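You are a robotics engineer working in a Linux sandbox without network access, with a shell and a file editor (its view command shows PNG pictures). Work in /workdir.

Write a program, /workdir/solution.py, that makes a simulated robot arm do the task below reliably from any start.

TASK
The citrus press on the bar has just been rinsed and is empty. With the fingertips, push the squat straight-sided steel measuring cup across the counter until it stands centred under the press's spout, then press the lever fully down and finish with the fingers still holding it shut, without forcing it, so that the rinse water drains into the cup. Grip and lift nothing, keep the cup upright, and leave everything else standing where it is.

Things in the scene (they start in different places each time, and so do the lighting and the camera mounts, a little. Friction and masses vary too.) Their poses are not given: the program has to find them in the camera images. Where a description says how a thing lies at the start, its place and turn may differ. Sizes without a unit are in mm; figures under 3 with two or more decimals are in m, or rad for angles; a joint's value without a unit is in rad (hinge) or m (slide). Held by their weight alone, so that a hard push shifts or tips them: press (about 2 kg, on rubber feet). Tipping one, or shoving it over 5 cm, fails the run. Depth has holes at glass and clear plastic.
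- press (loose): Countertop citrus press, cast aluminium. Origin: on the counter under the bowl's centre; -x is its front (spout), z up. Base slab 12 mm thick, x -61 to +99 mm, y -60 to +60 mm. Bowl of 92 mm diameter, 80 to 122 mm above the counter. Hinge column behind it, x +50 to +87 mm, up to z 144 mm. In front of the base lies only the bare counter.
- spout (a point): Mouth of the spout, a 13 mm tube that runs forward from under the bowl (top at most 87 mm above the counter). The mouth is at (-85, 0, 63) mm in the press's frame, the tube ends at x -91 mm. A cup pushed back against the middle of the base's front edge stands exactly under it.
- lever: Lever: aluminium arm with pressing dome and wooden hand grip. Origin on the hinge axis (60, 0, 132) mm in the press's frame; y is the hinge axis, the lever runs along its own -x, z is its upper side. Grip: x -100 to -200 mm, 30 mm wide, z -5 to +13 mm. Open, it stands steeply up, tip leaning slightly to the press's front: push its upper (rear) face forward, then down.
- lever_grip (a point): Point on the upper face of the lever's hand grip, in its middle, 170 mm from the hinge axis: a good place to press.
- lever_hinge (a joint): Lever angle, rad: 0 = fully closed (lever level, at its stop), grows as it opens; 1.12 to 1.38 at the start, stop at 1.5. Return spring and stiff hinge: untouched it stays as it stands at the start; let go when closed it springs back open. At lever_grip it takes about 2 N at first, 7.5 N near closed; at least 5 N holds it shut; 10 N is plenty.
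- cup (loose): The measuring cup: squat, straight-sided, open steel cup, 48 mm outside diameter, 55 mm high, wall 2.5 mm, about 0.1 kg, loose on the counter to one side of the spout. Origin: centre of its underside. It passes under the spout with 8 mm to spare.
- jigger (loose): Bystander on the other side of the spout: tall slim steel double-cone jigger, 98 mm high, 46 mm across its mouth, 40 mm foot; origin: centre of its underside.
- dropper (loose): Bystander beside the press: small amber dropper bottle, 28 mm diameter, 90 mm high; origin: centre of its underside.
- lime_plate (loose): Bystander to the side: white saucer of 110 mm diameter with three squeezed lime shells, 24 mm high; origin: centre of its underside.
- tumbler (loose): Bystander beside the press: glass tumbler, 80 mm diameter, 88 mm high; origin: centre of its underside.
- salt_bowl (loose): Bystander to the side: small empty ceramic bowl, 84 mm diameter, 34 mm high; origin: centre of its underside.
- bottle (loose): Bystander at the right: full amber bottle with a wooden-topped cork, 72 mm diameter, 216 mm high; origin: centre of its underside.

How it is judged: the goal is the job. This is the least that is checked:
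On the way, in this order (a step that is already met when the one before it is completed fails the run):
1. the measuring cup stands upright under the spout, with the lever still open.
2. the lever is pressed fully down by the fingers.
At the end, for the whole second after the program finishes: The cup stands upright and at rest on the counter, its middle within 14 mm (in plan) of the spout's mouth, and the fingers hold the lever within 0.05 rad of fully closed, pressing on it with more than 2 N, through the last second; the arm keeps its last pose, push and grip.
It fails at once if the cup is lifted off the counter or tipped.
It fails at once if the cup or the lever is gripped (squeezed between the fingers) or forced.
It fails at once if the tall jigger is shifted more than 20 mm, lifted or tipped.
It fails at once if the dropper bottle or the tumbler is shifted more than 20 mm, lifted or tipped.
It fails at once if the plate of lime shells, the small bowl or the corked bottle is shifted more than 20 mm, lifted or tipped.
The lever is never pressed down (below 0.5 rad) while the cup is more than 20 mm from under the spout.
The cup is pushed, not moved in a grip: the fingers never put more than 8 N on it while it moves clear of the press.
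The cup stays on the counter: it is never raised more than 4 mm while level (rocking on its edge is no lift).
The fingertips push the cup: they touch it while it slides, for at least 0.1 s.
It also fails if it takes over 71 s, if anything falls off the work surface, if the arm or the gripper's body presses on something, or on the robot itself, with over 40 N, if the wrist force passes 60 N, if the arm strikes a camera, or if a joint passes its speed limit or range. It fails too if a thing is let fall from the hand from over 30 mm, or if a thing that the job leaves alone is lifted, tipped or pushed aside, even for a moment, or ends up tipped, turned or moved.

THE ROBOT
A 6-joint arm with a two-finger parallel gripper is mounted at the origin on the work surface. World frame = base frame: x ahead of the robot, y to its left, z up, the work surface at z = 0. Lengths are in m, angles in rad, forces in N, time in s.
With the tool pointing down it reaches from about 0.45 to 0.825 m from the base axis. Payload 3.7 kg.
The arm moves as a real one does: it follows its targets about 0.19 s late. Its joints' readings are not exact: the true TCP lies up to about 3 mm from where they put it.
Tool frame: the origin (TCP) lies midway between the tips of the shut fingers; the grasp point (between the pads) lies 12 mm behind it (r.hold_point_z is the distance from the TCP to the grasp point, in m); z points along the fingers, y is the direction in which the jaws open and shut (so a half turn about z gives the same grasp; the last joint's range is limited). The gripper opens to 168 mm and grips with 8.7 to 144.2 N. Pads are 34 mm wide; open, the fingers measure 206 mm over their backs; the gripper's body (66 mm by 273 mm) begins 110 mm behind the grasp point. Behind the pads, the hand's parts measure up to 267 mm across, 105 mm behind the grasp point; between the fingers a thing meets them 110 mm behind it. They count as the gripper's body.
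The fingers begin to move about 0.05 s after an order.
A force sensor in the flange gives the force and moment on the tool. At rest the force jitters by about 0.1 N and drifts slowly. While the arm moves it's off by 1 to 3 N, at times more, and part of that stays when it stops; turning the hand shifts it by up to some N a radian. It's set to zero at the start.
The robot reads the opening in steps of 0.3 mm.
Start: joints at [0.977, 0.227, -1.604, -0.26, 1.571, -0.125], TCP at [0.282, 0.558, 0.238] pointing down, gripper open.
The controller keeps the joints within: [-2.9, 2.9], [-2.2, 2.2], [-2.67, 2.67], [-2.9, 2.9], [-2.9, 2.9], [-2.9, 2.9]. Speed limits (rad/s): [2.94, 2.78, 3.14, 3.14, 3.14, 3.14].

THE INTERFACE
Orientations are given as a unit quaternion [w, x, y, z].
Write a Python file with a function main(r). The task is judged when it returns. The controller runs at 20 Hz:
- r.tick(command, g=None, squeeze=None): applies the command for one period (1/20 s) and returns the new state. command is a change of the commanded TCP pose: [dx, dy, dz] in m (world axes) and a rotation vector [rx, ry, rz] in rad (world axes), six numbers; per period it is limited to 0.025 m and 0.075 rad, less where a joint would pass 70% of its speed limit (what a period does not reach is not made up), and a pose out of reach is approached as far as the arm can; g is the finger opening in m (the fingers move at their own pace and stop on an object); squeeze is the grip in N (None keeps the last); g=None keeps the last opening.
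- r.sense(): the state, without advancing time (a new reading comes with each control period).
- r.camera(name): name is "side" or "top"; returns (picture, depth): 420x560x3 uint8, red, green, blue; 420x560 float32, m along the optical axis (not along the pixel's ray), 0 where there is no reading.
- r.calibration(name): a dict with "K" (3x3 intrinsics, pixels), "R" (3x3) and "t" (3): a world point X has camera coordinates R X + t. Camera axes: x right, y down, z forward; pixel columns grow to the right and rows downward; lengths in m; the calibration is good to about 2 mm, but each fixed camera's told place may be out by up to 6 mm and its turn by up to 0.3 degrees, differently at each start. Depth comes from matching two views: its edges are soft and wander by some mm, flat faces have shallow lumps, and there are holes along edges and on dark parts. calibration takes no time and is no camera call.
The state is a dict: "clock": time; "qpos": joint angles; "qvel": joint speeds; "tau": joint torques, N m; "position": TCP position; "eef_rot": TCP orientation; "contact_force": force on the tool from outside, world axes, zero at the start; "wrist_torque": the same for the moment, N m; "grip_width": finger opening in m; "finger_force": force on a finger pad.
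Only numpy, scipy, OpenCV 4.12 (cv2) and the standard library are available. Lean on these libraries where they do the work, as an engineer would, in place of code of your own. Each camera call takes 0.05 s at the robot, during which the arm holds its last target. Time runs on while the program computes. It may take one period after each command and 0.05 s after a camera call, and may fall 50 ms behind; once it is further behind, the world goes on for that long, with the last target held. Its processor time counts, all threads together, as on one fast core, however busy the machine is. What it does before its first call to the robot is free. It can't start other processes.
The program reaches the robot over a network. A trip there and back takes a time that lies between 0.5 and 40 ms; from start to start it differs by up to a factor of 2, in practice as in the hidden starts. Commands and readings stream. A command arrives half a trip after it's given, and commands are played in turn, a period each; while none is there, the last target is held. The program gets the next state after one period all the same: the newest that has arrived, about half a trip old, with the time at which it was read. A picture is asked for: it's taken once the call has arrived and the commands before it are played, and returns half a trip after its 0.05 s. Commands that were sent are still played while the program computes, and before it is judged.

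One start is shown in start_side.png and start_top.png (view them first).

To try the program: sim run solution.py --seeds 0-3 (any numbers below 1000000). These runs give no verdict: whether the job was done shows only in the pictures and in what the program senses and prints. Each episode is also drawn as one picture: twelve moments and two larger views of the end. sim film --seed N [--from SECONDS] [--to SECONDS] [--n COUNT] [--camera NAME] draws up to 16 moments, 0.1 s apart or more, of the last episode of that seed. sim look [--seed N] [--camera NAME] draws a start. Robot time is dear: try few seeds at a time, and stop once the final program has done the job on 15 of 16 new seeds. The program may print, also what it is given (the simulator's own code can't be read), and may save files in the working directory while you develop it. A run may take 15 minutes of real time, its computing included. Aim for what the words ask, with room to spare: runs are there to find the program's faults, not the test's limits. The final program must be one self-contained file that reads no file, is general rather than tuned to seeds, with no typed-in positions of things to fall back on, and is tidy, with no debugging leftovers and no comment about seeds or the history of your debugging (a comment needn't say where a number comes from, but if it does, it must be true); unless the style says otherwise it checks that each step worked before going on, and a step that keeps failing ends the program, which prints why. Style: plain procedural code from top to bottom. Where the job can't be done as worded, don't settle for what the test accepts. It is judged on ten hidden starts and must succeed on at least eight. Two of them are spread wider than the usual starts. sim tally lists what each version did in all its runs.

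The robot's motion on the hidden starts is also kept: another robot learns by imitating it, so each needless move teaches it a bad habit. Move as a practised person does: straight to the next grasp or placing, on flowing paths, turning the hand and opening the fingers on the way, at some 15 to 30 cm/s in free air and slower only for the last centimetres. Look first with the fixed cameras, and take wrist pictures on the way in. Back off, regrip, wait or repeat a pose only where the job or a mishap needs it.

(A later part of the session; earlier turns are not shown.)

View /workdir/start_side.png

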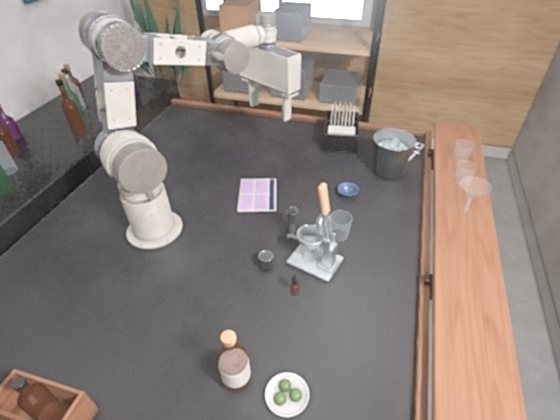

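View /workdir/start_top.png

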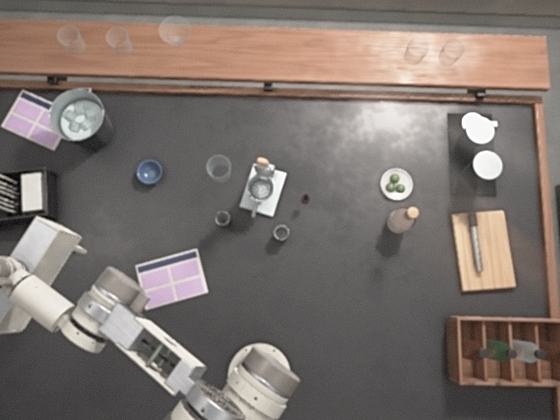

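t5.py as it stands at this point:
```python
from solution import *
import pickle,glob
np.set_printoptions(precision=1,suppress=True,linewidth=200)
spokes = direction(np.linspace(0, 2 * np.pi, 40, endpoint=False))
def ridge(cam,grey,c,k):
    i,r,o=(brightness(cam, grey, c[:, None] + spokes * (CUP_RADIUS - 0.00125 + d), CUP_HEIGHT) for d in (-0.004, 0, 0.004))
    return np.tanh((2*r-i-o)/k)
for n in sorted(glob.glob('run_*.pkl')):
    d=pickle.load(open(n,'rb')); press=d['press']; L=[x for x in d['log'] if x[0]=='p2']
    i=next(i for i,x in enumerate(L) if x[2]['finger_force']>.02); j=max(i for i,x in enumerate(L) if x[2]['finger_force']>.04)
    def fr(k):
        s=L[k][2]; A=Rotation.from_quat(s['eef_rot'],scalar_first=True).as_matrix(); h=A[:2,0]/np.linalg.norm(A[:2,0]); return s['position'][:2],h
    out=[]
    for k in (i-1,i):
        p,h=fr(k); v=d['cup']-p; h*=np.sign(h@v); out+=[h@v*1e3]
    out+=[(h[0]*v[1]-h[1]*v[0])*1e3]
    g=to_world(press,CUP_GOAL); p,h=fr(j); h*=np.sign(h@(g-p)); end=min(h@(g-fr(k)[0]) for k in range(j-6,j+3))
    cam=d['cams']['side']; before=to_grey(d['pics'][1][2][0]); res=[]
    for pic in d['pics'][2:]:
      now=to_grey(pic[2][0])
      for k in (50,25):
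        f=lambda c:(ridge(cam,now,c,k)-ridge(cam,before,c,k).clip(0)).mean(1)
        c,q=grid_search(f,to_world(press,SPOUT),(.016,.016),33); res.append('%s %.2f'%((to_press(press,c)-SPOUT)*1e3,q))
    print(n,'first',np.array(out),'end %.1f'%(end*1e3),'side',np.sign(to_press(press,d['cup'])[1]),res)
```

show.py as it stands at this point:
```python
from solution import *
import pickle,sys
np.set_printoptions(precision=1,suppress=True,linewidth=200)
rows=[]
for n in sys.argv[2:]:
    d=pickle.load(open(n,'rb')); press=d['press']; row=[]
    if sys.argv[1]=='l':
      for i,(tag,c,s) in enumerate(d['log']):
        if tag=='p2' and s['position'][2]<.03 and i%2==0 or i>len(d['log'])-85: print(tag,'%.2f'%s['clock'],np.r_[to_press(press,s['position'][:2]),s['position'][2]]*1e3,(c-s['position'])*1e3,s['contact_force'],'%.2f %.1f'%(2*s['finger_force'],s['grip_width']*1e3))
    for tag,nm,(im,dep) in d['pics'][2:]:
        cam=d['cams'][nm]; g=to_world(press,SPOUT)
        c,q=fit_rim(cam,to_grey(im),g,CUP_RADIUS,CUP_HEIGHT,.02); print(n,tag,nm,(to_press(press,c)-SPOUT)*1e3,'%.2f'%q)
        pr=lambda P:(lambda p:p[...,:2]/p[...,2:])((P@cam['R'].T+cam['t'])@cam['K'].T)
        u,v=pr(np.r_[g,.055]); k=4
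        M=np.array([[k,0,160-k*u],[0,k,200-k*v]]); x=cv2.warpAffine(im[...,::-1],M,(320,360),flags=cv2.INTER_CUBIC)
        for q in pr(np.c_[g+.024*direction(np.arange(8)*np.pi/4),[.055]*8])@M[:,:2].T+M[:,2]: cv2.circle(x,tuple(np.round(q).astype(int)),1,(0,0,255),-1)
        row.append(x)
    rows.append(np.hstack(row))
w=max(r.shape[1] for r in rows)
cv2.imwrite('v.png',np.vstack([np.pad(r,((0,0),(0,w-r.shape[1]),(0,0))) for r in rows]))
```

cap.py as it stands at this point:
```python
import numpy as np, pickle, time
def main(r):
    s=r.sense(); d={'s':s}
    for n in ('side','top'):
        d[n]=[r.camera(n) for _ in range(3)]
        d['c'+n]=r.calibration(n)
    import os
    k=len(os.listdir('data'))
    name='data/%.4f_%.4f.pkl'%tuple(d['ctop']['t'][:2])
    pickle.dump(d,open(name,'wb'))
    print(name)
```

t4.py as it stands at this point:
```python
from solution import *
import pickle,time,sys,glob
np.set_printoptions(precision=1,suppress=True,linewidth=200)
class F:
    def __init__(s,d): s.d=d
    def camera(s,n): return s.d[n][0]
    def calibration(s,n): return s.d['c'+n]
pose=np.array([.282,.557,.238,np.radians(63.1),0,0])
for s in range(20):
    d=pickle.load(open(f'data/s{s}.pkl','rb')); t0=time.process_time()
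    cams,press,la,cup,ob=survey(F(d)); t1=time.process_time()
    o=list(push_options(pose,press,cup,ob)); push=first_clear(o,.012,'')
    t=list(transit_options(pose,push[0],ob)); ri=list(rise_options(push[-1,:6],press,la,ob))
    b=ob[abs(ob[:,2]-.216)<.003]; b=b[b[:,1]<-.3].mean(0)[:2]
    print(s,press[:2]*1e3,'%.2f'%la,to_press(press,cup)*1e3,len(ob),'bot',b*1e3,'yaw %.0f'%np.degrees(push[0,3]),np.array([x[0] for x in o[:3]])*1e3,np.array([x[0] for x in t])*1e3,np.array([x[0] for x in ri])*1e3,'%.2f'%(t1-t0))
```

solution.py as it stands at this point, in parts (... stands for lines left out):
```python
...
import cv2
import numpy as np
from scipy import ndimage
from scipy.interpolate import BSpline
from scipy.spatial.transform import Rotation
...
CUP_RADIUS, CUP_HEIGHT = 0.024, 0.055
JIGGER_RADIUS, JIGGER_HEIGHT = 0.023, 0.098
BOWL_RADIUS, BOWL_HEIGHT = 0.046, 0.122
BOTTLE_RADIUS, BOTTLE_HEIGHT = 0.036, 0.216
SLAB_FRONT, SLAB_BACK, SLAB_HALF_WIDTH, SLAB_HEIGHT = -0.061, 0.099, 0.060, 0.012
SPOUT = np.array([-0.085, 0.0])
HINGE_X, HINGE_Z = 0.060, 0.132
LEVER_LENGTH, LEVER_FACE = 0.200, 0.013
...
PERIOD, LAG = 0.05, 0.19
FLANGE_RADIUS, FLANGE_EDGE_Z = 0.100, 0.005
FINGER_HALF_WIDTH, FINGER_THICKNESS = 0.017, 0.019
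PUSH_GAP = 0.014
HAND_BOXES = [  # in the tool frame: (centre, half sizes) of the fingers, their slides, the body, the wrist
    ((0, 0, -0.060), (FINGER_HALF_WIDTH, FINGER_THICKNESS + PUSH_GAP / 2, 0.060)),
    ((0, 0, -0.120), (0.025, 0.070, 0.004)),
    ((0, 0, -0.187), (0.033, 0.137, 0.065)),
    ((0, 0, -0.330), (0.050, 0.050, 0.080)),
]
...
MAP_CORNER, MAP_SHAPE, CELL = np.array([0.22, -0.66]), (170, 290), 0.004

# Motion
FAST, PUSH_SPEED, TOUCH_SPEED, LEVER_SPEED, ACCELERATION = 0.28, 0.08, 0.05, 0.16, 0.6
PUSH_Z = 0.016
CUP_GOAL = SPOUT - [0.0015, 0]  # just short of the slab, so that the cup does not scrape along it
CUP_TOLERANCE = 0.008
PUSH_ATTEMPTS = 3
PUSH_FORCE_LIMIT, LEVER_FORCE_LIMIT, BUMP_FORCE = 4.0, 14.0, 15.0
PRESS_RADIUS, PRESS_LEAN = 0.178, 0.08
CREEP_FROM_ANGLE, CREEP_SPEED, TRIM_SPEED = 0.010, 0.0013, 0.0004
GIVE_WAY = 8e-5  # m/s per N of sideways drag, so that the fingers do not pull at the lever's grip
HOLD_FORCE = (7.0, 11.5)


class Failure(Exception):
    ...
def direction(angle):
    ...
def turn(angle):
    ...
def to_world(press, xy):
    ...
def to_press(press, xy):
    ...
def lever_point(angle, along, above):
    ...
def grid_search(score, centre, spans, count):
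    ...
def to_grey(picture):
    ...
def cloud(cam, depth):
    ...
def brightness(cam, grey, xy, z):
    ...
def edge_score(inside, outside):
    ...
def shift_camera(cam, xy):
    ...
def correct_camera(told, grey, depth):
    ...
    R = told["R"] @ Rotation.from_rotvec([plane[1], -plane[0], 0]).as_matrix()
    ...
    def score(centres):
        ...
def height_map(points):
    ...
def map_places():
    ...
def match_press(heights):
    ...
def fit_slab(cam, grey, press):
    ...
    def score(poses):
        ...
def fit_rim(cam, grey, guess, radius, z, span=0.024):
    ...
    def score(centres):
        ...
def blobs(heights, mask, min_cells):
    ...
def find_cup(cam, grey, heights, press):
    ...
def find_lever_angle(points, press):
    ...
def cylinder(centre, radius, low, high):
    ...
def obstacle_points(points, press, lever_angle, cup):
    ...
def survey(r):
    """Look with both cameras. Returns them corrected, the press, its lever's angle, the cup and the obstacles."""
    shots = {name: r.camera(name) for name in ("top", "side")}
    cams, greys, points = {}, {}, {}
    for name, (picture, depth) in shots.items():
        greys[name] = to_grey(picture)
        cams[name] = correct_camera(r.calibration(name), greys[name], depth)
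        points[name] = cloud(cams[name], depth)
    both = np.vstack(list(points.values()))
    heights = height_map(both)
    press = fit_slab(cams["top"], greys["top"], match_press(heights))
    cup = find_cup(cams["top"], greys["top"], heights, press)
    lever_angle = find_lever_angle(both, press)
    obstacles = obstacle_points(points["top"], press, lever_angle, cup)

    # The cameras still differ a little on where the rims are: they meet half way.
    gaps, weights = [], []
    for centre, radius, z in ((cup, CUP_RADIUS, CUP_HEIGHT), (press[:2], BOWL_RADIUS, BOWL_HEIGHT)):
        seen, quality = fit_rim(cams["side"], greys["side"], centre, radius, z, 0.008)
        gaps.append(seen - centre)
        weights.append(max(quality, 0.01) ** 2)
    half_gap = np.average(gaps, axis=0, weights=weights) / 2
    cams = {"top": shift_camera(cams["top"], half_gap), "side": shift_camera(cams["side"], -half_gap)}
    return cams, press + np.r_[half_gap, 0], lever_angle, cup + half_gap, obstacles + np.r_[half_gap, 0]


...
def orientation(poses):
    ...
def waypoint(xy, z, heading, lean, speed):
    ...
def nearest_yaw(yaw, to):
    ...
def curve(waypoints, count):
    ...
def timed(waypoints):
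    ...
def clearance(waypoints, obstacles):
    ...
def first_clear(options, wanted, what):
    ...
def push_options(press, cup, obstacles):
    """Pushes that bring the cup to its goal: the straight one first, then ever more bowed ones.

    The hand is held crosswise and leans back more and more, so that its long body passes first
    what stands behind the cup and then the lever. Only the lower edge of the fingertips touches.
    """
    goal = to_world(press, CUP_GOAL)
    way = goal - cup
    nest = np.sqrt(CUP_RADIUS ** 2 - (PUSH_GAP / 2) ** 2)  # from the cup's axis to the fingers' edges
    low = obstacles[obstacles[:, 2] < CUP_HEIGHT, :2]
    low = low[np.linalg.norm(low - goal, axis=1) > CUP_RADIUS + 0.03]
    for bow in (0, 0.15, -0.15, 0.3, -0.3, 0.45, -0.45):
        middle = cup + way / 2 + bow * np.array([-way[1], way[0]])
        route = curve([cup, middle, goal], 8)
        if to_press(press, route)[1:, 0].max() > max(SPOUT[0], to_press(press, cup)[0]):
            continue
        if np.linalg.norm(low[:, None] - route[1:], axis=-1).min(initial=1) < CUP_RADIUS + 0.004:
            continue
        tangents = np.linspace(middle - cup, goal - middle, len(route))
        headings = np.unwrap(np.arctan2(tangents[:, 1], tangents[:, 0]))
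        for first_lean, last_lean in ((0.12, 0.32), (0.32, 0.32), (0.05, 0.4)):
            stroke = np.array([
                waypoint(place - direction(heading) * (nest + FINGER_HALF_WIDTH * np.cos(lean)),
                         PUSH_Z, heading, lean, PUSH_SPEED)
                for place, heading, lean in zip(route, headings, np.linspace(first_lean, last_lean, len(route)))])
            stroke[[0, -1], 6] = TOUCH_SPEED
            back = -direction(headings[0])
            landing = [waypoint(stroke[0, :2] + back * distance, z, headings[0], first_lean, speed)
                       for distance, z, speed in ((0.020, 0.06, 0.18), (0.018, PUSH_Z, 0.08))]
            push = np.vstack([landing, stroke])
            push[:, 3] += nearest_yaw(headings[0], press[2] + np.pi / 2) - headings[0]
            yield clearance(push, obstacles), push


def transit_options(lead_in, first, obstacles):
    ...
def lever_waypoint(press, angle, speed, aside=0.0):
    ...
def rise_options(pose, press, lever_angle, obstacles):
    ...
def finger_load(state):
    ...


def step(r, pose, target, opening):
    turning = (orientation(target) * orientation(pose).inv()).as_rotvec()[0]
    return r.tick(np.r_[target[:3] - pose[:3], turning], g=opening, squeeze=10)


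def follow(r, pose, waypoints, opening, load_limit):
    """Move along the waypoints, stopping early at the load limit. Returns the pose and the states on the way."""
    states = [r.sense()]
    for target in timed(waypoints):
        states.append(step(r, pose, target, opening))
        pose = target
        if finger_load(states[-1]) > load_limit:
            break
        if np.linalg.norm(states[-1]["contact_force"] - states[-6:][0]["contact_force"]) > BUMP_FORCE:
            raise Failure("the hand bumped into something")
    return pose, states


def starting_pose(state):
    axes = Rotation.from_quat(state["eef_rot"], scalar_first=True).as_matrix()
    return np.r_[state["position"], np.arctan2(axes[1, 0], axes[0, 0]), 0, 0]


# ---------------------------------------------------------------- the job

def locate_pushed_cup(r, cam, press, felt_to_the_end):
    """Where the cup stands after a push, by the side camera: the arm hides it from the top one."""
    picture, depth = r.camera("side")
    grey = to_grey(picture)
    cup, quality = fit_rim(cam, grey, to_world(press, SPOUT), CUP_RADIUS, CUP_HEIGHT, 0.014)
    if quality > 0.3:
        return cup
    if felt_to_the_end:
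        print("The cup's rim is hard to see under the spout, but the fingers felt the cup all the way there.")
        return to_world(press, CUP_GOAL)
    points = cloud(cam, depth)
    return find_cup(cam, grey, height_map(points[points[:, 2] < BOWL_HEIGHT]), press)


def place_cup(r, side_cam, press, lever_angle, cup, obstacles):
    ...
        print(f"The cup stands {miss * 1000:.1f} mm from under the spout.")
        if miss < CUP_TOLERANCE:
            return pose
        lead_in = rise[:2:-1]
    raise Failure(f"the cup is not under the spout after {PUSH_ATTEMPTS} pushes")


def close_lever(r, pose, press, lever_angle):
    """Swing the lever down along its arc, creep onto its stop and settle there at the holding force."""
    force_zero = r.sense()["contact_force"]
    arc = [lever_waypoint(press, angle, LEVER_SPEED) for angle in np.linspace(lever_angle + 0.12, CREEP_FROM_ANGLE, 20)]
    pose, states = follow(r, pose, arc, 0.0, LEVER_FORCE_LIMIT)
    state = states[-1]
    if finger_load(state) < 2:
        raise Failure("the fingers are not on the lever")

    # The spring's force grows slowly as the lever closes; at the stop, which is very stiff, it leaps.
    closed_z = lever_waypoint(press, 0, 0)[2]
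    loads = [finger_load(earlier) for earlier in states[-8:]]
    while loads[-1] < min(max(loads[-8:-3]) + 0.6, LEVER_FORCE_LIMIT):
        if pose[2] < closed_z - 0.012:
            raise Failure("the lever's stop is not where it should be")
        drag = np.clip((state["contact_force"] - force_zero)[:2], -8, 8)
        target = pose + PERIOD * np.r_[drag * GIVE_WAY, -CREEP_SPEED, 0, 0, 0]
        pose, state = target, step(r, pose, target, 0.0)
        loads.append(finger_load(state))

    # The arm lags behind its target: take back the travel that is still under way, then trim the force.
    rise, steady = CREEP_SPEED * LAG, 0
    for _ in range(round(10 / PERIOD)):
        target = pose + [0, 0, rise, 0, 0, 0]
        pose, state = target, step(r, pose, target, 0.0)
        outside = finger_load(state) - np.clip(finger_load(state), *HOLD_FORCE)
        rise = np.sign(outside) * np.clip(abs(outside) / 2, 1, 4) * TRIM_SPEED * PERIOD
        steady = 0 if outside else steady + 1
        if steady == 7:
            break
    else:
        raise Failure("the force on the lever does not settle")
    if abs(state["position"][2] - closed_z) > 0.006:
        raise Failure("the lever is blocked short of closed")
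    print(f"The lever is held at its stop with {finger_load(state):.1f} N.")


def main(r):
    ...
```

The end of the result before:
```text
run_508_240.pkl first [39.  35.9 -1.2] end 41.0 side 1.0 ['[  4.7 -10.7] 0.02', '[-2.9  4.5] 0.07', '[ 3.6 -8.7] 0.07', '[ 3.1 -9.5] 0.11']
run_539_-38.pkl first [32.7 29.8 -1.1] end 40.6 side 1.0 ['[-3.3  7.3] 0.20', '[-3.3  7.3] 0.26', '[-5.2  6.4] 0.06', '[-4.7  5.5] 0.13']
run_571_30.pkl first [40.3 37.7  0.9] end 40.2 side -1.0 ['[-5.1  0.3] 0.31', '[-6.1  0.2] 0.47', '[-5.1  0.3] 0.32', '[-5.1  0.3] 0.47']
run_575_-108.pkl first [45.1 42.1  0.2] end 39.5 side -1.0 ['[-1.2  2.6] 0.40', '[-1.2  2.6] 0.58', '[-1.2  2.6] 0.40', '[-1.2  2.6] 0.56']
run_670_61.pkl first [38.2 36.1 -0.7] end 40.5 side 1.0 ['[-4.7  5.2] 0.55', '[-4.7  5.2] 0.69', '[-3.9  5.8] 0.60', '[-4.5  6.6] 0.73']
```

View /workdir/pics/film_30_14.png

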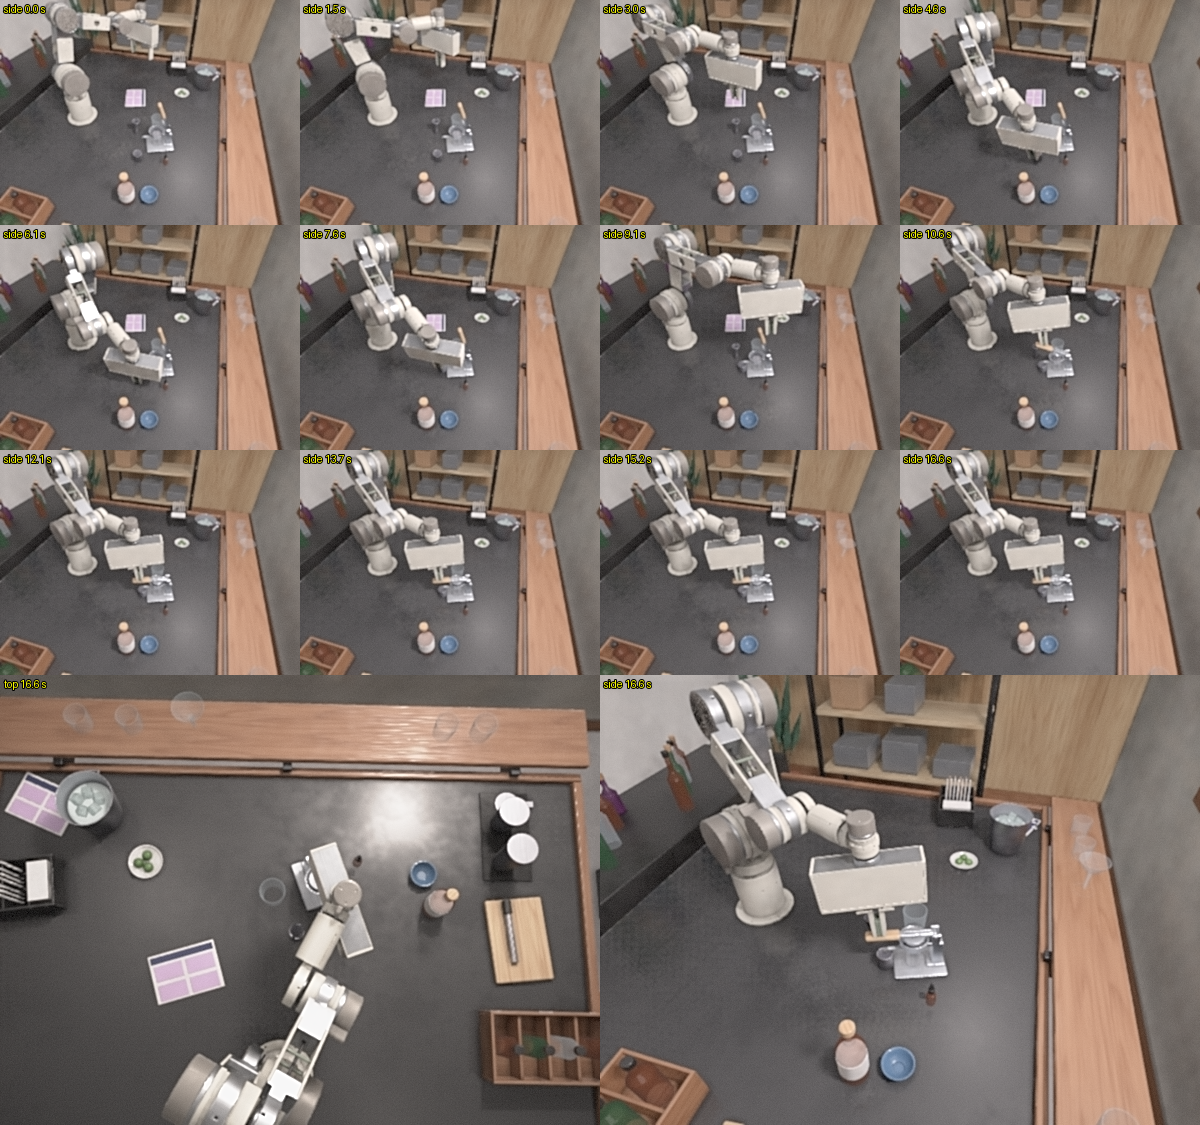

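```bash
cd /workdir; python3 - <<'E'
s=open('solution.py').read()
a=s.index("def follow("); b=s.index("def starting_pose")
s=s[:a]+'''def blocked(states, load_limit):
    """Whether the fingers' load has reached its limit. A knock anywhere else on the hand ends the program."""
    if np.linalg.norm(states[-1]["contact_force"] - states[-6:][0]["contact_force"]) > BUMP_FORCE:
        raise Failure("the hand bumped into something")
    return finger_load(states[-1]) > load_limit


def follow(r, pose, waypoints, opening, load_limit):
    """Move along the waypoints, stopping early at the load limit. Returns the pose and the states on the way."""
    states = [r.sense()]
    for target in timed(waypoints):
        states.append(step(r, pose, target, opening))
        pose = target
        if blocked(states, load_limit):
            break
    return pose, states


'''+s[b:]
a=s.index("def locate_pushed_cup"); b=s.index("def close_lever")
s=s[:a]+'''def push_cup(r, pose, transit, push, offset):
    """Fly in and push in one movement. Returns the pose, the offset and whether the cup was felt to the end.

    The offset leads from where the cameras see a place to where the arm finds it. The first touch
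    measures it along the push, and the rest of the stroke is eased over by that much.
    """
    meeting = push[2, :2]
    ahead = (push[3, :2] - meeting) / np.linalg.norm(push[3, :2] - meeting)
    targets = timed([*transit, *push])
    states, applied, touched = [r.sense()], np.zeros(2), False
    for count in range(len(targets) + 40):
        if count >= len(targets) + 2 and np.allclose(applied, offset):
            break
        applied = applied + np.clip(offset - applied, -0.0007, 0.0007)
        target = targets[min(count, len(targets) - 1)] + np.r_[applied, 0, 0, 0, 0]
        states.append(step(r, pose, target, PUSH_GAP))
        pose = target
        if blocked(states, PUSH_FORCE_LIMIT):
            return pose, offset, False
        if not touched and finger_load(states[-1]) > TOUCH_FORCE and states[-1]["position"][2] < CUP_HEIGHT:
            touched = True
            place = (states[-1]["position"][:2] + states[-2]["position"][:2]) / 2
            offset = offset + ahead * np.clip((place - meeting - offset) @ ahead, -0.012, 0.012)
    return pose, offset, np.median([finger_load(state) for state in states[-8:]]) > TOUCH_FORCE


def find_misplaced_cup(r, cam, press, felt_to_the_end):
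    """Where the cup stands if it is not under the spout, or else None. Only the side camera can see it now."""
    picture, depth = r.camera("side")
    grey = to_grey(picture)
    spout = to_world(press, SPOUT)
    cup, quality = fit_rim(cam, grey, spout, CUP_RADIUS, CUP_HEIGHT, 0.014)
    if quality < 0.3:
        if felt_to_the_end:
            print("The cup's rim is hard to see, but the fingers felt the cup all the way to the spout.")
            return None
        points = cloud(cam, depth)
        cup = find_cup(cam, grey, height_map(points[points[:, 2] < BOWL_HEIGHT]), press)
    miss = np.linalg.norm(cup - spout)
    print(f"The cup stands {miss * 1000:.1f} mm from under the spout.")
    return cup if miss > CUP_TOLERANCE else None


def place_cup(r, side_cam, press, lever_angle, cup, obstacles):
    """Push the cup under the spout and bring the fingers behind the lever. Returns the hand's pose."""
    pose, offset = starting_pose(r.sense()), np.zeros(2)
    lead_in = [np.r_[pose, FAST]]
    for _ in range(PUSH_ATTEMPTS):
        push = first_clear(push_options(press, cup, obstacles), 0.009, "to push the cup")
        transit = first_clear(transit_options(lead_in, push[0], obstacles), 0.03, "to reach behind the cup")
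        pose, offset, felt_to_the_end = push_cup(r, pose, transit, push, offset)

        rise = first_clear(rise_options(pose, press, lever_angle, obstacles + np.r_[offset, 0]), 0.007,
                           "to reach behind the lever")
        pose, _ = follow(r, pose, rise, PUSH_GAP, LEVER_FORCE_LIMIT)
        if not np.allclose(pose, rise[-1][:6]):
            raise Failure("the fingers were blocked on their way to the lever")

        cup = find_misplaced_cup(r, side_cam, press, felt_to_the_end)
        if cup is None:
            return pose
        lead_in = rise[:2:-1]
    raise Failure(f"the cup is not under the spout after {PUSH_ATTEMPTS} pushes")


'''+s[b:]
s=s.replace("PUSH_FORCE_LIMIT, LEVER_FORCE_LIMIT, BUMP_FORCE = 4.0,","TOUCH_FORCE, PUSH_FORCE_LIMIT, LEVER_FORCE_LIMIT, BUMP_FORCE = 0.05, 4.0,")
s=s.replace('''Only the lower edge of the fingertips touches.
''','''Only the lower edge of the fingertips touches.
    Two waypoints bring the fingers down behind the cup; at the third they meet it.
''')
open('solution.py','w').write(s)
E
mkdir old; mv run_*.pkl old; cat solution.py dev_main.py > dev.py; sim run dev.py --seeds 11; sim run dev.py --seeds 20-23; python3 t5.py; python3 show.py n run_*.pkl
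```

View /workdir/v.png

```text
seed 11: ran (14.34 s, 0.18 s of it while the program computed)
  peaks (forces smoothed over 0.04 s; joint_speed as a share of its limit): {'wrist_N': 11.89, 'joint_speed': 0.27}
  printed:
    The cup stands 3.4 mm from under the spout.
    The lever is held at its stop with 11.1 N.
    run_539_-38.pkl yaw -25 cup [-108.   78.] push peak 0.30 lever peak 11.2 end 11.1 z 147.2 [-4.2 -0.2 11.6]
seed 11 drawn, picture: /workdir/pics/film_31_11.png
1 run
seed 20: ran (16.17 s, 0.22 s of it while the program computed)
  peaks (forces smoothed over 0.04 s; joint_speed as a share of its limit): {'wrist_N': 11.54, 'joint_speed': 0.26}
  printed:
    The cup stands 4.2 mm from under the spout.
    The lever is held at its stop with 10.9 N.
    run_596_31.pkl yaw 13 cup [-124. -101.] push peak 0.50 lever peak 10.9 end 10.9 z 147.3 [-8.5 -0.8 10.8]
seed 21: ran (16.16 s, 0.2 s of it while the program computed)
  peaks (forces smoothed over 0.04 s; joint_speed as a share of its limit): {'wrist_N': 12.68, 'joint_speed': 0.3}
  printed:
    The cup's rim is hard to see, but the fingers felt the cup all the way to the spout.
    The lever is held at its stop with 9.6 N.
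    run_565_135.pkl yaw 4 cup [-107.   99.] push peak 1.06 lever peak 12.4 end 9.5 z 147.3 [ 0.6  0.2 10. ]
seed 22: ran (16.57 s, 0.22 s of it while the program computed)
  peaks (forces smoothed over 0.04 s; joint_speed as a share of its limit): {'wrist_N': 11.36, 'joint_speed': 0.31}
  printed:
    The cup stands 1.6 mm from under the spout.
    The lever is held at its stop with 10.8 N.
    run_626_-39.pkl yaw -12 cup [-122. -103.] push peak 0.37 lever peak 10.8 end 10.8 z 147.4 [-3.2  1.1 11.2]
seed 23: ran (18.32 s, 0.21 s of it while the program computed)
  peaks (forces smoothed over 0.04 s; joint_speed as a share of its limit): {'wrist_N': 12.7, 'joint_speed': 0.35}
  printed:
    The cup stands 3.6 mm from under the spout.
    The lever is held at its stop with 9.9 N.
    run_615_-67.pkl yaw -27 cup [-126. -111.] push peak 0.24 lever peak 12.4 end 9.9 z 147.4 [-0.2  0.2 10.2]
seed 20 drawn, picture: /workdir/pics/film_35_20.png
seed 21 drawn, picture: /workdir/pics/film_35_21.png
seed 22 drawn, picture: /workdir/pics/film_35_22.png
seed 23 drawn, picture: /workdir/pics/film_35_23.png
4 run
run_539_-38.pkl first [32.7 29.8 -1.1] end 31.5 side 1.0 ['[-1.5 -4. ] 0.34', '[-1.5 -4. ] 0.48', '[-1.5 -4. ] 0.32', '[-1.5 -4. ] 0.47']
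run_565_135.pkl first [39.9 37.1 -0.9] end 38.7 side 1.0 ['[-3.8  3.3] 0.19', '[-2.9  2.2] 0.29', '[-3.8  3.3] 0.21', '[-3.8  3.3] 0.33']
run_596_31.pkl first [44.2 41.2  0.7] end 42.1 side -1.0 ['[-4.1 -0.1] 0.30', '[-4.1 -0.1] 0.42', '[-4.3 -1. ] 0.27', '[-4.3 -1. ] 0.40']
run_615_-67.pkl first [42.8 39.6  0.5] end 41.0 side -1.0 ['[-4.  -3.1] 0.21', '[-4.  -3.1] 0.32', '[-5.4 -2.7] 0.10', '[-5.4 -2.7] 0.17']
run_626_-39.pkl first [39.8 36.8  0.3] end 37.9 side -1.0 ['[-2.2  0.6] 0.27', '[-2.2  0.6] 0.38', '[-2.4  1.5] 0.29', '[-1.4  1.8] 0.42']
run_539_-38.pkl p2 side [-1.2 -3.2] 0.54
run_539_-38.pkl p3 side [-1.9 -2.6] 0.51
run_565_135.pkl p2 side [-2.6  3. ] 0.24
run_565_135.pkl p3 side [-3.4  3.4] 0.26
run_596_31.pkl p2 side [-4.2 -0.3] 0.40
run_596_31.pkl p3 side [-4.  -1.1] 0.37
run_615_-67.pkl p2 side [-3. -2.] 0.30
run_615_-67.pkl p3 side [ 2.3 -1.1] 0.21
run_626_-39.pkl p2 side [-1.6 -0.3] 0.40
run_626_-39.pkl p3 side [-1.3  0.5] 0.41
```

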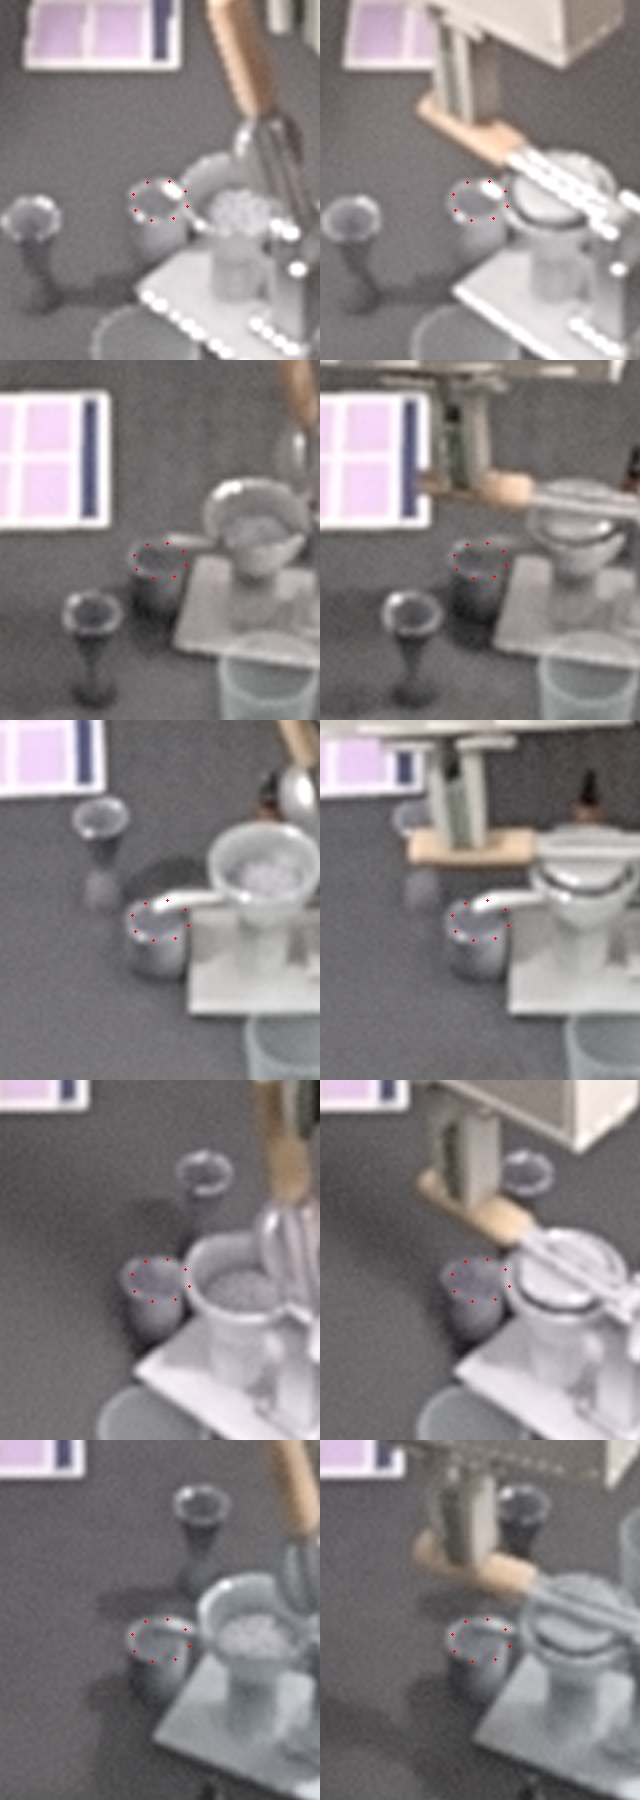

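```bash
cd /workdir; python3 - <<'E'
s=open('solution.py').read()
s=s.replace('''        points[name] = cloud(cams[name], depth)
''','''        seen = cloud(cams[name], depth)
        points[name] = seen[(np.linalg.norm(seen[:, :2] - hand, axis=1) > 0.2) | (seen[:, 2] < 0.1)]
''').replace('''    cams, greys, points = {}, {}, {}
''','''    hand = r.sense()["position"][:2]
    cams, greys, points = {}, {}, {}
''').replace("        seen, quality = fit_rim(cams[\"side\"]","        rim, quality = fit_rim(cams[\"side\"]").replace("gaps.append(seen - centre)","gaps.append(rim - centre)")
s=s.replace('''    heights = height_map(both)
''','''    heights = height_map(both[both[:, 2] < BOTTLE_HEIGHT])
''')
s=s.replace('''    if quality < 0.3:
        if felt_to_the_end:
            print("The cup's rim is hard to see, but the fingers felt the cup all the way to the spout.")
            return None
        points''','''    if felt_to_the_end and quality < 0.4:
        print("The cup's rim is faint in the picture, but the fingers felt the cup all the way to the spout.")
        return None
    if quality < 0.3:
        points''')
open('solution.py','w').write(s)
E
sed -i 's/range(3)/range(1)/' cap.py; sim run cap.py --seeds 100-139 > log.txt; python3 - <<'E'
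import re,os
t=open('log.txt').read()
for s,n in re.findall(r'seed (\d+):.*?(data/\S+pkl)',t,re.S): os.rename(n,f'data/s{s}.pkl')
E
cat > t4.py <<'E'
import solution
from solution import *
import pickle,time,sys,glob
np.set_printoptions(precision=0,suppress=True,linewidth=200)
class F:
    def __init__(s,d): s.d=d
    def camera(s,n): return s.d[n][0]
    def sense(s): return s.d['s']
    def calibration(s,n): return s.d['c'+n]
Q=[]; g0=solution.grid_search
def gs(f,c,sp,n):
    o=g0(f,c,sp,n)
    if sp[0]<=.002: Q.append(o[1])
    return o
solution.grid_search=gs
tiles=[]
for s in [*range(20),*range(100,140)]:
    d=pickle.load(open(f'data/s{s}.pkl','rb')); Q.clear(); pose=starting_pose(d['s'])
    try:
        cams,press,la,cup,ob=survey(F(d)); t0=time.process_time()
        push=first_clear(push_options(press,cup,ob),.009,'push'); tr=first_clear(transit_options([np.r_[pose,FAST]],push[0],ob),.03,'tr'); t1=time.process_time()
        ri=first_clear(rise_options(push[-1,:6],press,la,ob),.007,'rise')
    except Failure as e: print(s,'FAIL',e); continue
    b,q=fit_rim(cams['top'],to_grey(d['top'][0][0]),press[:2],BOWL_RADIUS,BOWL_HEIGHT,.008)
    print(s,press*[1e3,1e3,57.3],'%.2f'%la,to_press(press,cup)*1e3,'Q',' '.join('%.2f'%q for q in Q[:-1]),'bowl %.1f'%(np.linalg.norm(b-press[:2])*1e3),'bow %.0f'%np.degrees(push[-1,3]-push[0,3]),np.array([clearance(w,ob) for w in (push,[*tr,push[0]],ri)])*1e3,'z%.2f'%tr[-1][2],'%.2f'%(t1-t0))
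    if s>=100:
        cam=cams['top']; pr=lambda P:(lambda p:p[...,:2]/p[...,2:])((P@cam['R'].T+cam['t'])@cam['K'].T)
        u,v=pr(np.r_[to_world(press,[-.04,0]),.05]); k=2
        M=np.array([[k,0,122-k*u],[0,k,122-k*v]]); x=cv2.warpAffine(d['top'][0][0][...,::-1],M,(244,244),flags=cv2.INTER_CUBIC)
        P=np.vstack([np.c_[cup+.024*direction(np.arange(8)*np.pi/4),[.055]*8],np.c_[to_world(press,[(a,b) for a in(-.061,.099) for b in(-.06,.06)]),[.012]*4],np.r_[to_world(press,[-.091,0]),.07]])
        for q in pr(P)@M[:,:2].T+M[:,2]: cv2.circle(x,tuple(np.round(q).astype(int)),1,(0,0,255),-1)
        tiles.append(x)
tiles+=[tiles[0]*0]*(40-len(tiles))
cv2.imwrite('v.png',np.vstack([np.hstack(tiles[i:i+8]) for i in range(0,40,8)]))
E
OMP_NUM_THREADS=1 python3 t4.py
```

View /workdir/v.png

```text
0 [604. -43. -26.] 1.37 [-107.  108.] Q 9.49 8.03 8.00 0.75 0.80 0.59 bowl 1.4 bow 33 [17. 97. 14.] z0.12 0.01
1 [620.  -1.  15.] 1.22 [-139.  -96.] Q 8.66 7.50 7.86 0.64 0.78 0.56 bowl 0.9 bow 0 [17. 32. 14.] z0.12 0.01
2 [644.  34.  -9.] 1.29 [-118. -105.] Q 9.67 8.50 7.78 0.65 0.87 0.63 bowl 1.4 bow -0 [12. 74. 12.] z0.12 0.01
3 [639. -11.  23.] 1.15 [-125.  101.] Q 9.31 8.75 8.92 0.75 0.64 0.50 bowl 0.0 bow 0 [ 14. 117.  14.] z0.12 0.00
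4 [649. -66. -14.] 1.31 [-125.  119.] Q 8.38 8.54 9.24 0.74 0.45 0.35 bowl 1.3 bow -0 [ 12. 130.  12.] z0.12 0.00
5 [563. 120.  -5.] 1.14 [-125.   98.] Q 9.59 8.39 7.65 0.68 0.52 0.65 bowl 0.6 bow 0 [ 14. 115.  14.] z0.12 0.01
6 [568.  31.  -1.] 1.40 [-134. -129.] Q 8.95 8.33 8.28 0.81 0.66 0.41 bowl 2.4 bow -0 [13. 82. 13.] z0.12 0.01
7 [551.  48.   2.] 1.18 [-126. -117.] Q 9.13 8.69 10.14 0.80 0.66 0.30 bowl 1.6 bow -0 [13. 38. 13.] z0.22 0.01
8 [508. 240.  35.] 1.35 [-126.   99.] Q 9.87 8.72 9.91 0.68 0.33 0.45 bowl 3.7 bow 0 [ 14. 116.  14.] z0.12 0.01
9 [586. -80.  13.] 1.31 [-126. -107.] Q 9.29 8.11 7.92 0.70 0.92 0.59 bowl 2.0 bow 0 [13. 71. 13.] z0.27 0.02
10 [ 615. -159.  -24.] 1.31 [-135.  113.] Q 9.20 7.50 9.04 0.55 0.37 0.45 bowl 0.6 bow 0 [ 15. 132.  14.] z0.12 0.00
11 [539. -38. -24.] 1.21 [-108.   79.] Q 8.74 8.43 9.24 0.80 0.37 0.24 bowl 0.0 bow 0 [11. 90. 11.] z0.12 0.01
12 [571.  30.  -8.] 1.23 [-110. -129.] Q 10.31 8.95 10.19 0.84 0.71 0.31 bowl 2.0 bow -33 [17. 31. 14.] z0.22 0.03
13 [669.  62. -34.] 1.19 [-106.  109.] Q 7.67 7.55 5.67 0.87 0.62 0.47 bowl 0.4 bow 33 [17. 96. 14.] z0.12 0.01
14 [ 575. -108.   20.] 1.28 [-119.  -95.] Q 10.04 8.89 8.40 0.89 0.75 0.50 bowl 1.4 bow -0 [13. 63. 13.] z0.27 0.04
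15 [603.  67. -23.] 1.29 [-137.  112.] Q 8.83 9.04 6.91 0.63 0.40 0.29 bowl 1.8 bow -0 [ 15. 133.  14.] z0.12 0.01
16 [525.  36.   5.] 1.30 [-112. -121.] Q 9.67 8.94 8.40 0.76 0.60 0.30 bowl 0.9 bow -0 [ 9. 70.  9.] z0.27 0.02
17 [613. -51.  -1.] 1.20 [-139. -119.] Q 9.27 8.13 7.95 0.59 0.94 0.69 bowl 0.0 bow 0 [15. 45. 14.] z0.12 0.01
18 [601. 104. -11.] 1.40 [-135. -118.] Q 8.58 8.45 6.57 0.62 0.49 0.27 bowl 1.7 bow -0 [ 14. 111.  14.] z0.12 0.00
19 [627.  -9. -27.] 1.23 [-109.  -89.] Q 9.73 8.94 7.98 0.76 0.66 0.39 bowl 1.2 bow -0 [10. 77. 10.] z0.12 0.01
100 [612.  35.  -1.] 1.38 [-134.  -86.] Q 8.82 8.10 7.55 0.57 0.78 0.60 bowl 0.6 bow 0 [18. 89. 14.] z0.12 0.01
101 [625. -49. -16.] 1.21 [-133.  -94.] Q 10.02 8.96 9.61 0.85 0.68 0.36 bowl 0.6 bow -0 [16. 90. 14.] z0.12 0.00
102 [646. -33. -11.] 1.32 [-131. -124.] Q 9.05 8.44 9.04 0.77 0.50 0.33 bowl 1.6 bow 0 [ 13. 100.  13.] z0.12 0.01
103 [567.  21.  23.] 1.36 [-124. -109.] Q 8.89 7.55 8.82 0.51 0.50 0.42 bowl 0.6 bow 0 [13. 63. 13.] z0.27 0.02
104 [556. -73. -37.] 1.26 [-114.  116.] Q 9.78 9.15 9.12 0.72 0.15 0.39 bowl 0.6 bow 0 [ 10. 111.  10.] z0.12 0.01
105 [571.  58.  -1.] 1.21 [-133.  123.] Q 9.09 8.79 9.66 0.89 0.30 0.35 bowl 1.8 bow -0 [14. 78. 14.] z0.12 0.01
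106 [663. -58.  15.] 1.35 [-139. -101.] Q 7.82 7.54 8.44 0.70 0.94 0.76 bowl 1.3 bow -0 [17. 61. 14.] z0.12 0.01
107 [559. -61.   2.] 1.29 [-135.   97.] Q 8.65 8.81 10.48 0.85 0.57 0.44 bowl 2.5 bow 0 [ 16. 123.  14.] z0.12 0.00
108 [560. -26.  -6.] 1.18 [-140.  101.] Q 9.31 8.57 10.48 0.87 0.51 0.34 bowl 2.3 bow -0 [ 17. 129.  14.] z0.12 0.01
109 [585. -32.  -3.] 1.30 [-105.  -86.] Q 9.49 9.24 9.95 0.79 0.70 0.46 bowl 0.0 bow 0 [ 9. 32.  9.] z0.22 0.02
110 [610.  71.  26.] 1.20 [-110.   79.] Q 10.29 8.65 9.03 0.83 0.38 0.35 bowl 0.8 bow 0 [11. 91. 11.] z0.12 0.00
111 [603. -15.  -1.] 1.34 [-134. -115.] Q 10.19 9.05 9.20 0.75 0.64 0.36 bowl 0.9 bow -0 [14. 78. 14.] z0.12 0.01
112 [531. 176. -14.] 1.15 [-125.  119.] Q 9.24 8.55 6.77 0.82 0.41 0.19 bowl 1.6 bow 0 [ 12. 130.  12.] z0.12 0.01
113 [ 563. -175.  -14.] 1.29 [-113. -108.] Q 8.31 8.74 9.76 0.77 0.80 0.45 bowl 1.1 bow 0 [10. 53. 10.] z0.12 0.01
114 FAIL there is no room push
115 [616.  64.   3.] 1.14 [-138.  110.] Q 9.23 8.28 10.00 0.83 0.34 0.40 bowl 3.2 bow 0 [ 16. 132.  14.] z0.12 0.00
116 [615.  10.   8.] 1.27 [-119.   92.] Q 9.14 8.05 8.88 0.59 0.61 0.69 bowl 0.9 bow 0 [ 13. 106.  13.] z0.12 0.01
117 [596. -32. -20.] 1.26 [-120.  -91.] Q 10.09 8.53 8.38 0.87 0.64 0.28 bowl 0.6 bow -0 [13. 82. 13.] z0.12 0.00
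118 [552. 204.   3.] 1.27 [-138.  112.] Q 9.52 8.16 6.29 0.44 0.43 0.61 bowl 1.3 bow -0 [15. 93. 14.] z0.12 0.01
119 [586.   5. -19.] 1.33 [-106. -125.] Q 8.27 9.07 9.33 0.85 0.55 0.35 bowl 0.9 bow -33 [16. 48. 14.] z0.12 0.01
120 [ 590. -190.  -17.] 1.30 [-117. -129.] Q 8.79 9.33 9.51 0.83 0.80 0.51 bowl 1.6 bow -33 [10. 21. 14.] z0.12 0.06
121 [576. -34.  18.] 1.27 [-114.   99.] Q 9.19 8.74 9.88 0.75 0.62 0.52 bowl 2.0 bow 0 [ 11. 108.  11.] z0.12 0.01
122 [ 621. -192.  -10.] 1.34 [-109. -129.] Q 8.61 8.43 8.58 0.59 0.89 0.51 bowl 0.6 bow -33 [16. 36. 14.] z0.12 0.02
123 [576. -46. -22.] 1.19 [-111.  126.] Q 9.02 8.77 9.40 0.84 0.38 0.32 bowl 0.9 bow 33 [ 17. 116.  14.] z0.12 0.01
124 [644.  43.  27.] 1.28 [-128. -116.] Q 10.30 8.88 9.30 0.82 0.61 0.50 bowl 1.1 bow -0 [13. 66. 13.] z0.27 0.02
125 [ 606. -100.  -14.] 1.18 [-136. -102.] Q 8.79 8.30 7.74 0.74 0.94 0.59 bowl 1.2 bow 0 [16. 82. 14.] z0.12 0.01
126 [622.  36.  25.] 1.16 [-136.  -95.] Q 9.41 8.56 9.68 0.92 0.80 0.50 bowl 1.1 bow 0 [17. 72. 14.] z0.27 0.03
127 [615. -59.   5.] 1.20 [-121.  129.] Q 9.49 8.80 9.84 0.86 0.63 0.40 bowl 3.2 bow 0 [ 11. 109.  11.] z0.12 0.01
128 [562. -98.  -7.] 1.17 [-119.  125.] Q 8.73 9.07 10.16 0.81 0.58 0.44 bowl 2.5 bow 0 [ 10. 131.  10.] z0.12 0.00
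129 [ 634. -134.    8.] 1.33 [-112.  124.] Q 9.81 8.59 8.19 0.75 0.58 0.55 bowl 2.8 bow 0 [  9. 103.   9.] z0.12 0.01
130 [ 624. -184.    7.] 1.34 [-140. -111.] Q 7.96 8.15 7.40 0.73 0.97 0.66 bowl 1.1 bow 0 [16. 61. 14.] z0.12 0.01
131 [610. -33.  -9.] 1.19 [-104.  125.] Q 9.06 8.80 8.31 0.75 0.44 0.37 bowl 0.4 bow 33 [ 16. 107.  14.] z0.12 0.01
132 [656.  34.  22.] 1.34 [-130.  -85.] Q 8.48 7.95 9.15 0.73 0.89 0.73 bowl 1.7 bow 0 [17. 38. 14.] z0.12 0.01
133 [595. -66. -20.] 1.31 [-119.  -96.] Q 9.13 8.41 7.34 0.74 0.93 0.61 bowl 1.6 bow 0 [13. 86. 13.] z0.12 0.01
134 [556.  30.   1.] 1.22 [-112.  118.] Q 10.06 8.84 9.29 0.75 0.32 0.35 bowl 1.1 bow 0 [  9. 122.   9.] z0.12 0.01
135 [533. -22.  28.] 1.19 [-119. -105.] Q 8.80 8.53 9.08 0.59 0.89 0.60 bowl 0.6 bow 0 [12. 43. 12.] z0.27 0.03
136 [ 541. -155.    8.] 1.35 [-111. -106.] Q 8.40 8.01 9.51 0.79 0.93 0.59 bowl 0.8 bow 0 [10. 58. 10.] z0.27 0.03
137 [ 544. -114.  -13.] 1.28 [-125.  -93.] Q 9.41 8.22 10.15 0.72 0.68 0.44 bowl 2.6 bow 0 [14. 66. 14.] z0.12 0.00
138 [611.  44.  29.] 1.33 [-119. -113.] Q 9.08 8.53 8.41 0.58 0.67 0.62 bowl 0.8 bow 0 [11. 60. 11.] z0.27 0.02
139 [564. 115.   7.] 1.34 [-138.  117.] Q 9.80 8.68 9.52 0.55 0.29 0.42 bowl 1.7 bow 0 [ 15. 131.  14.] z0.12 0.00
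```

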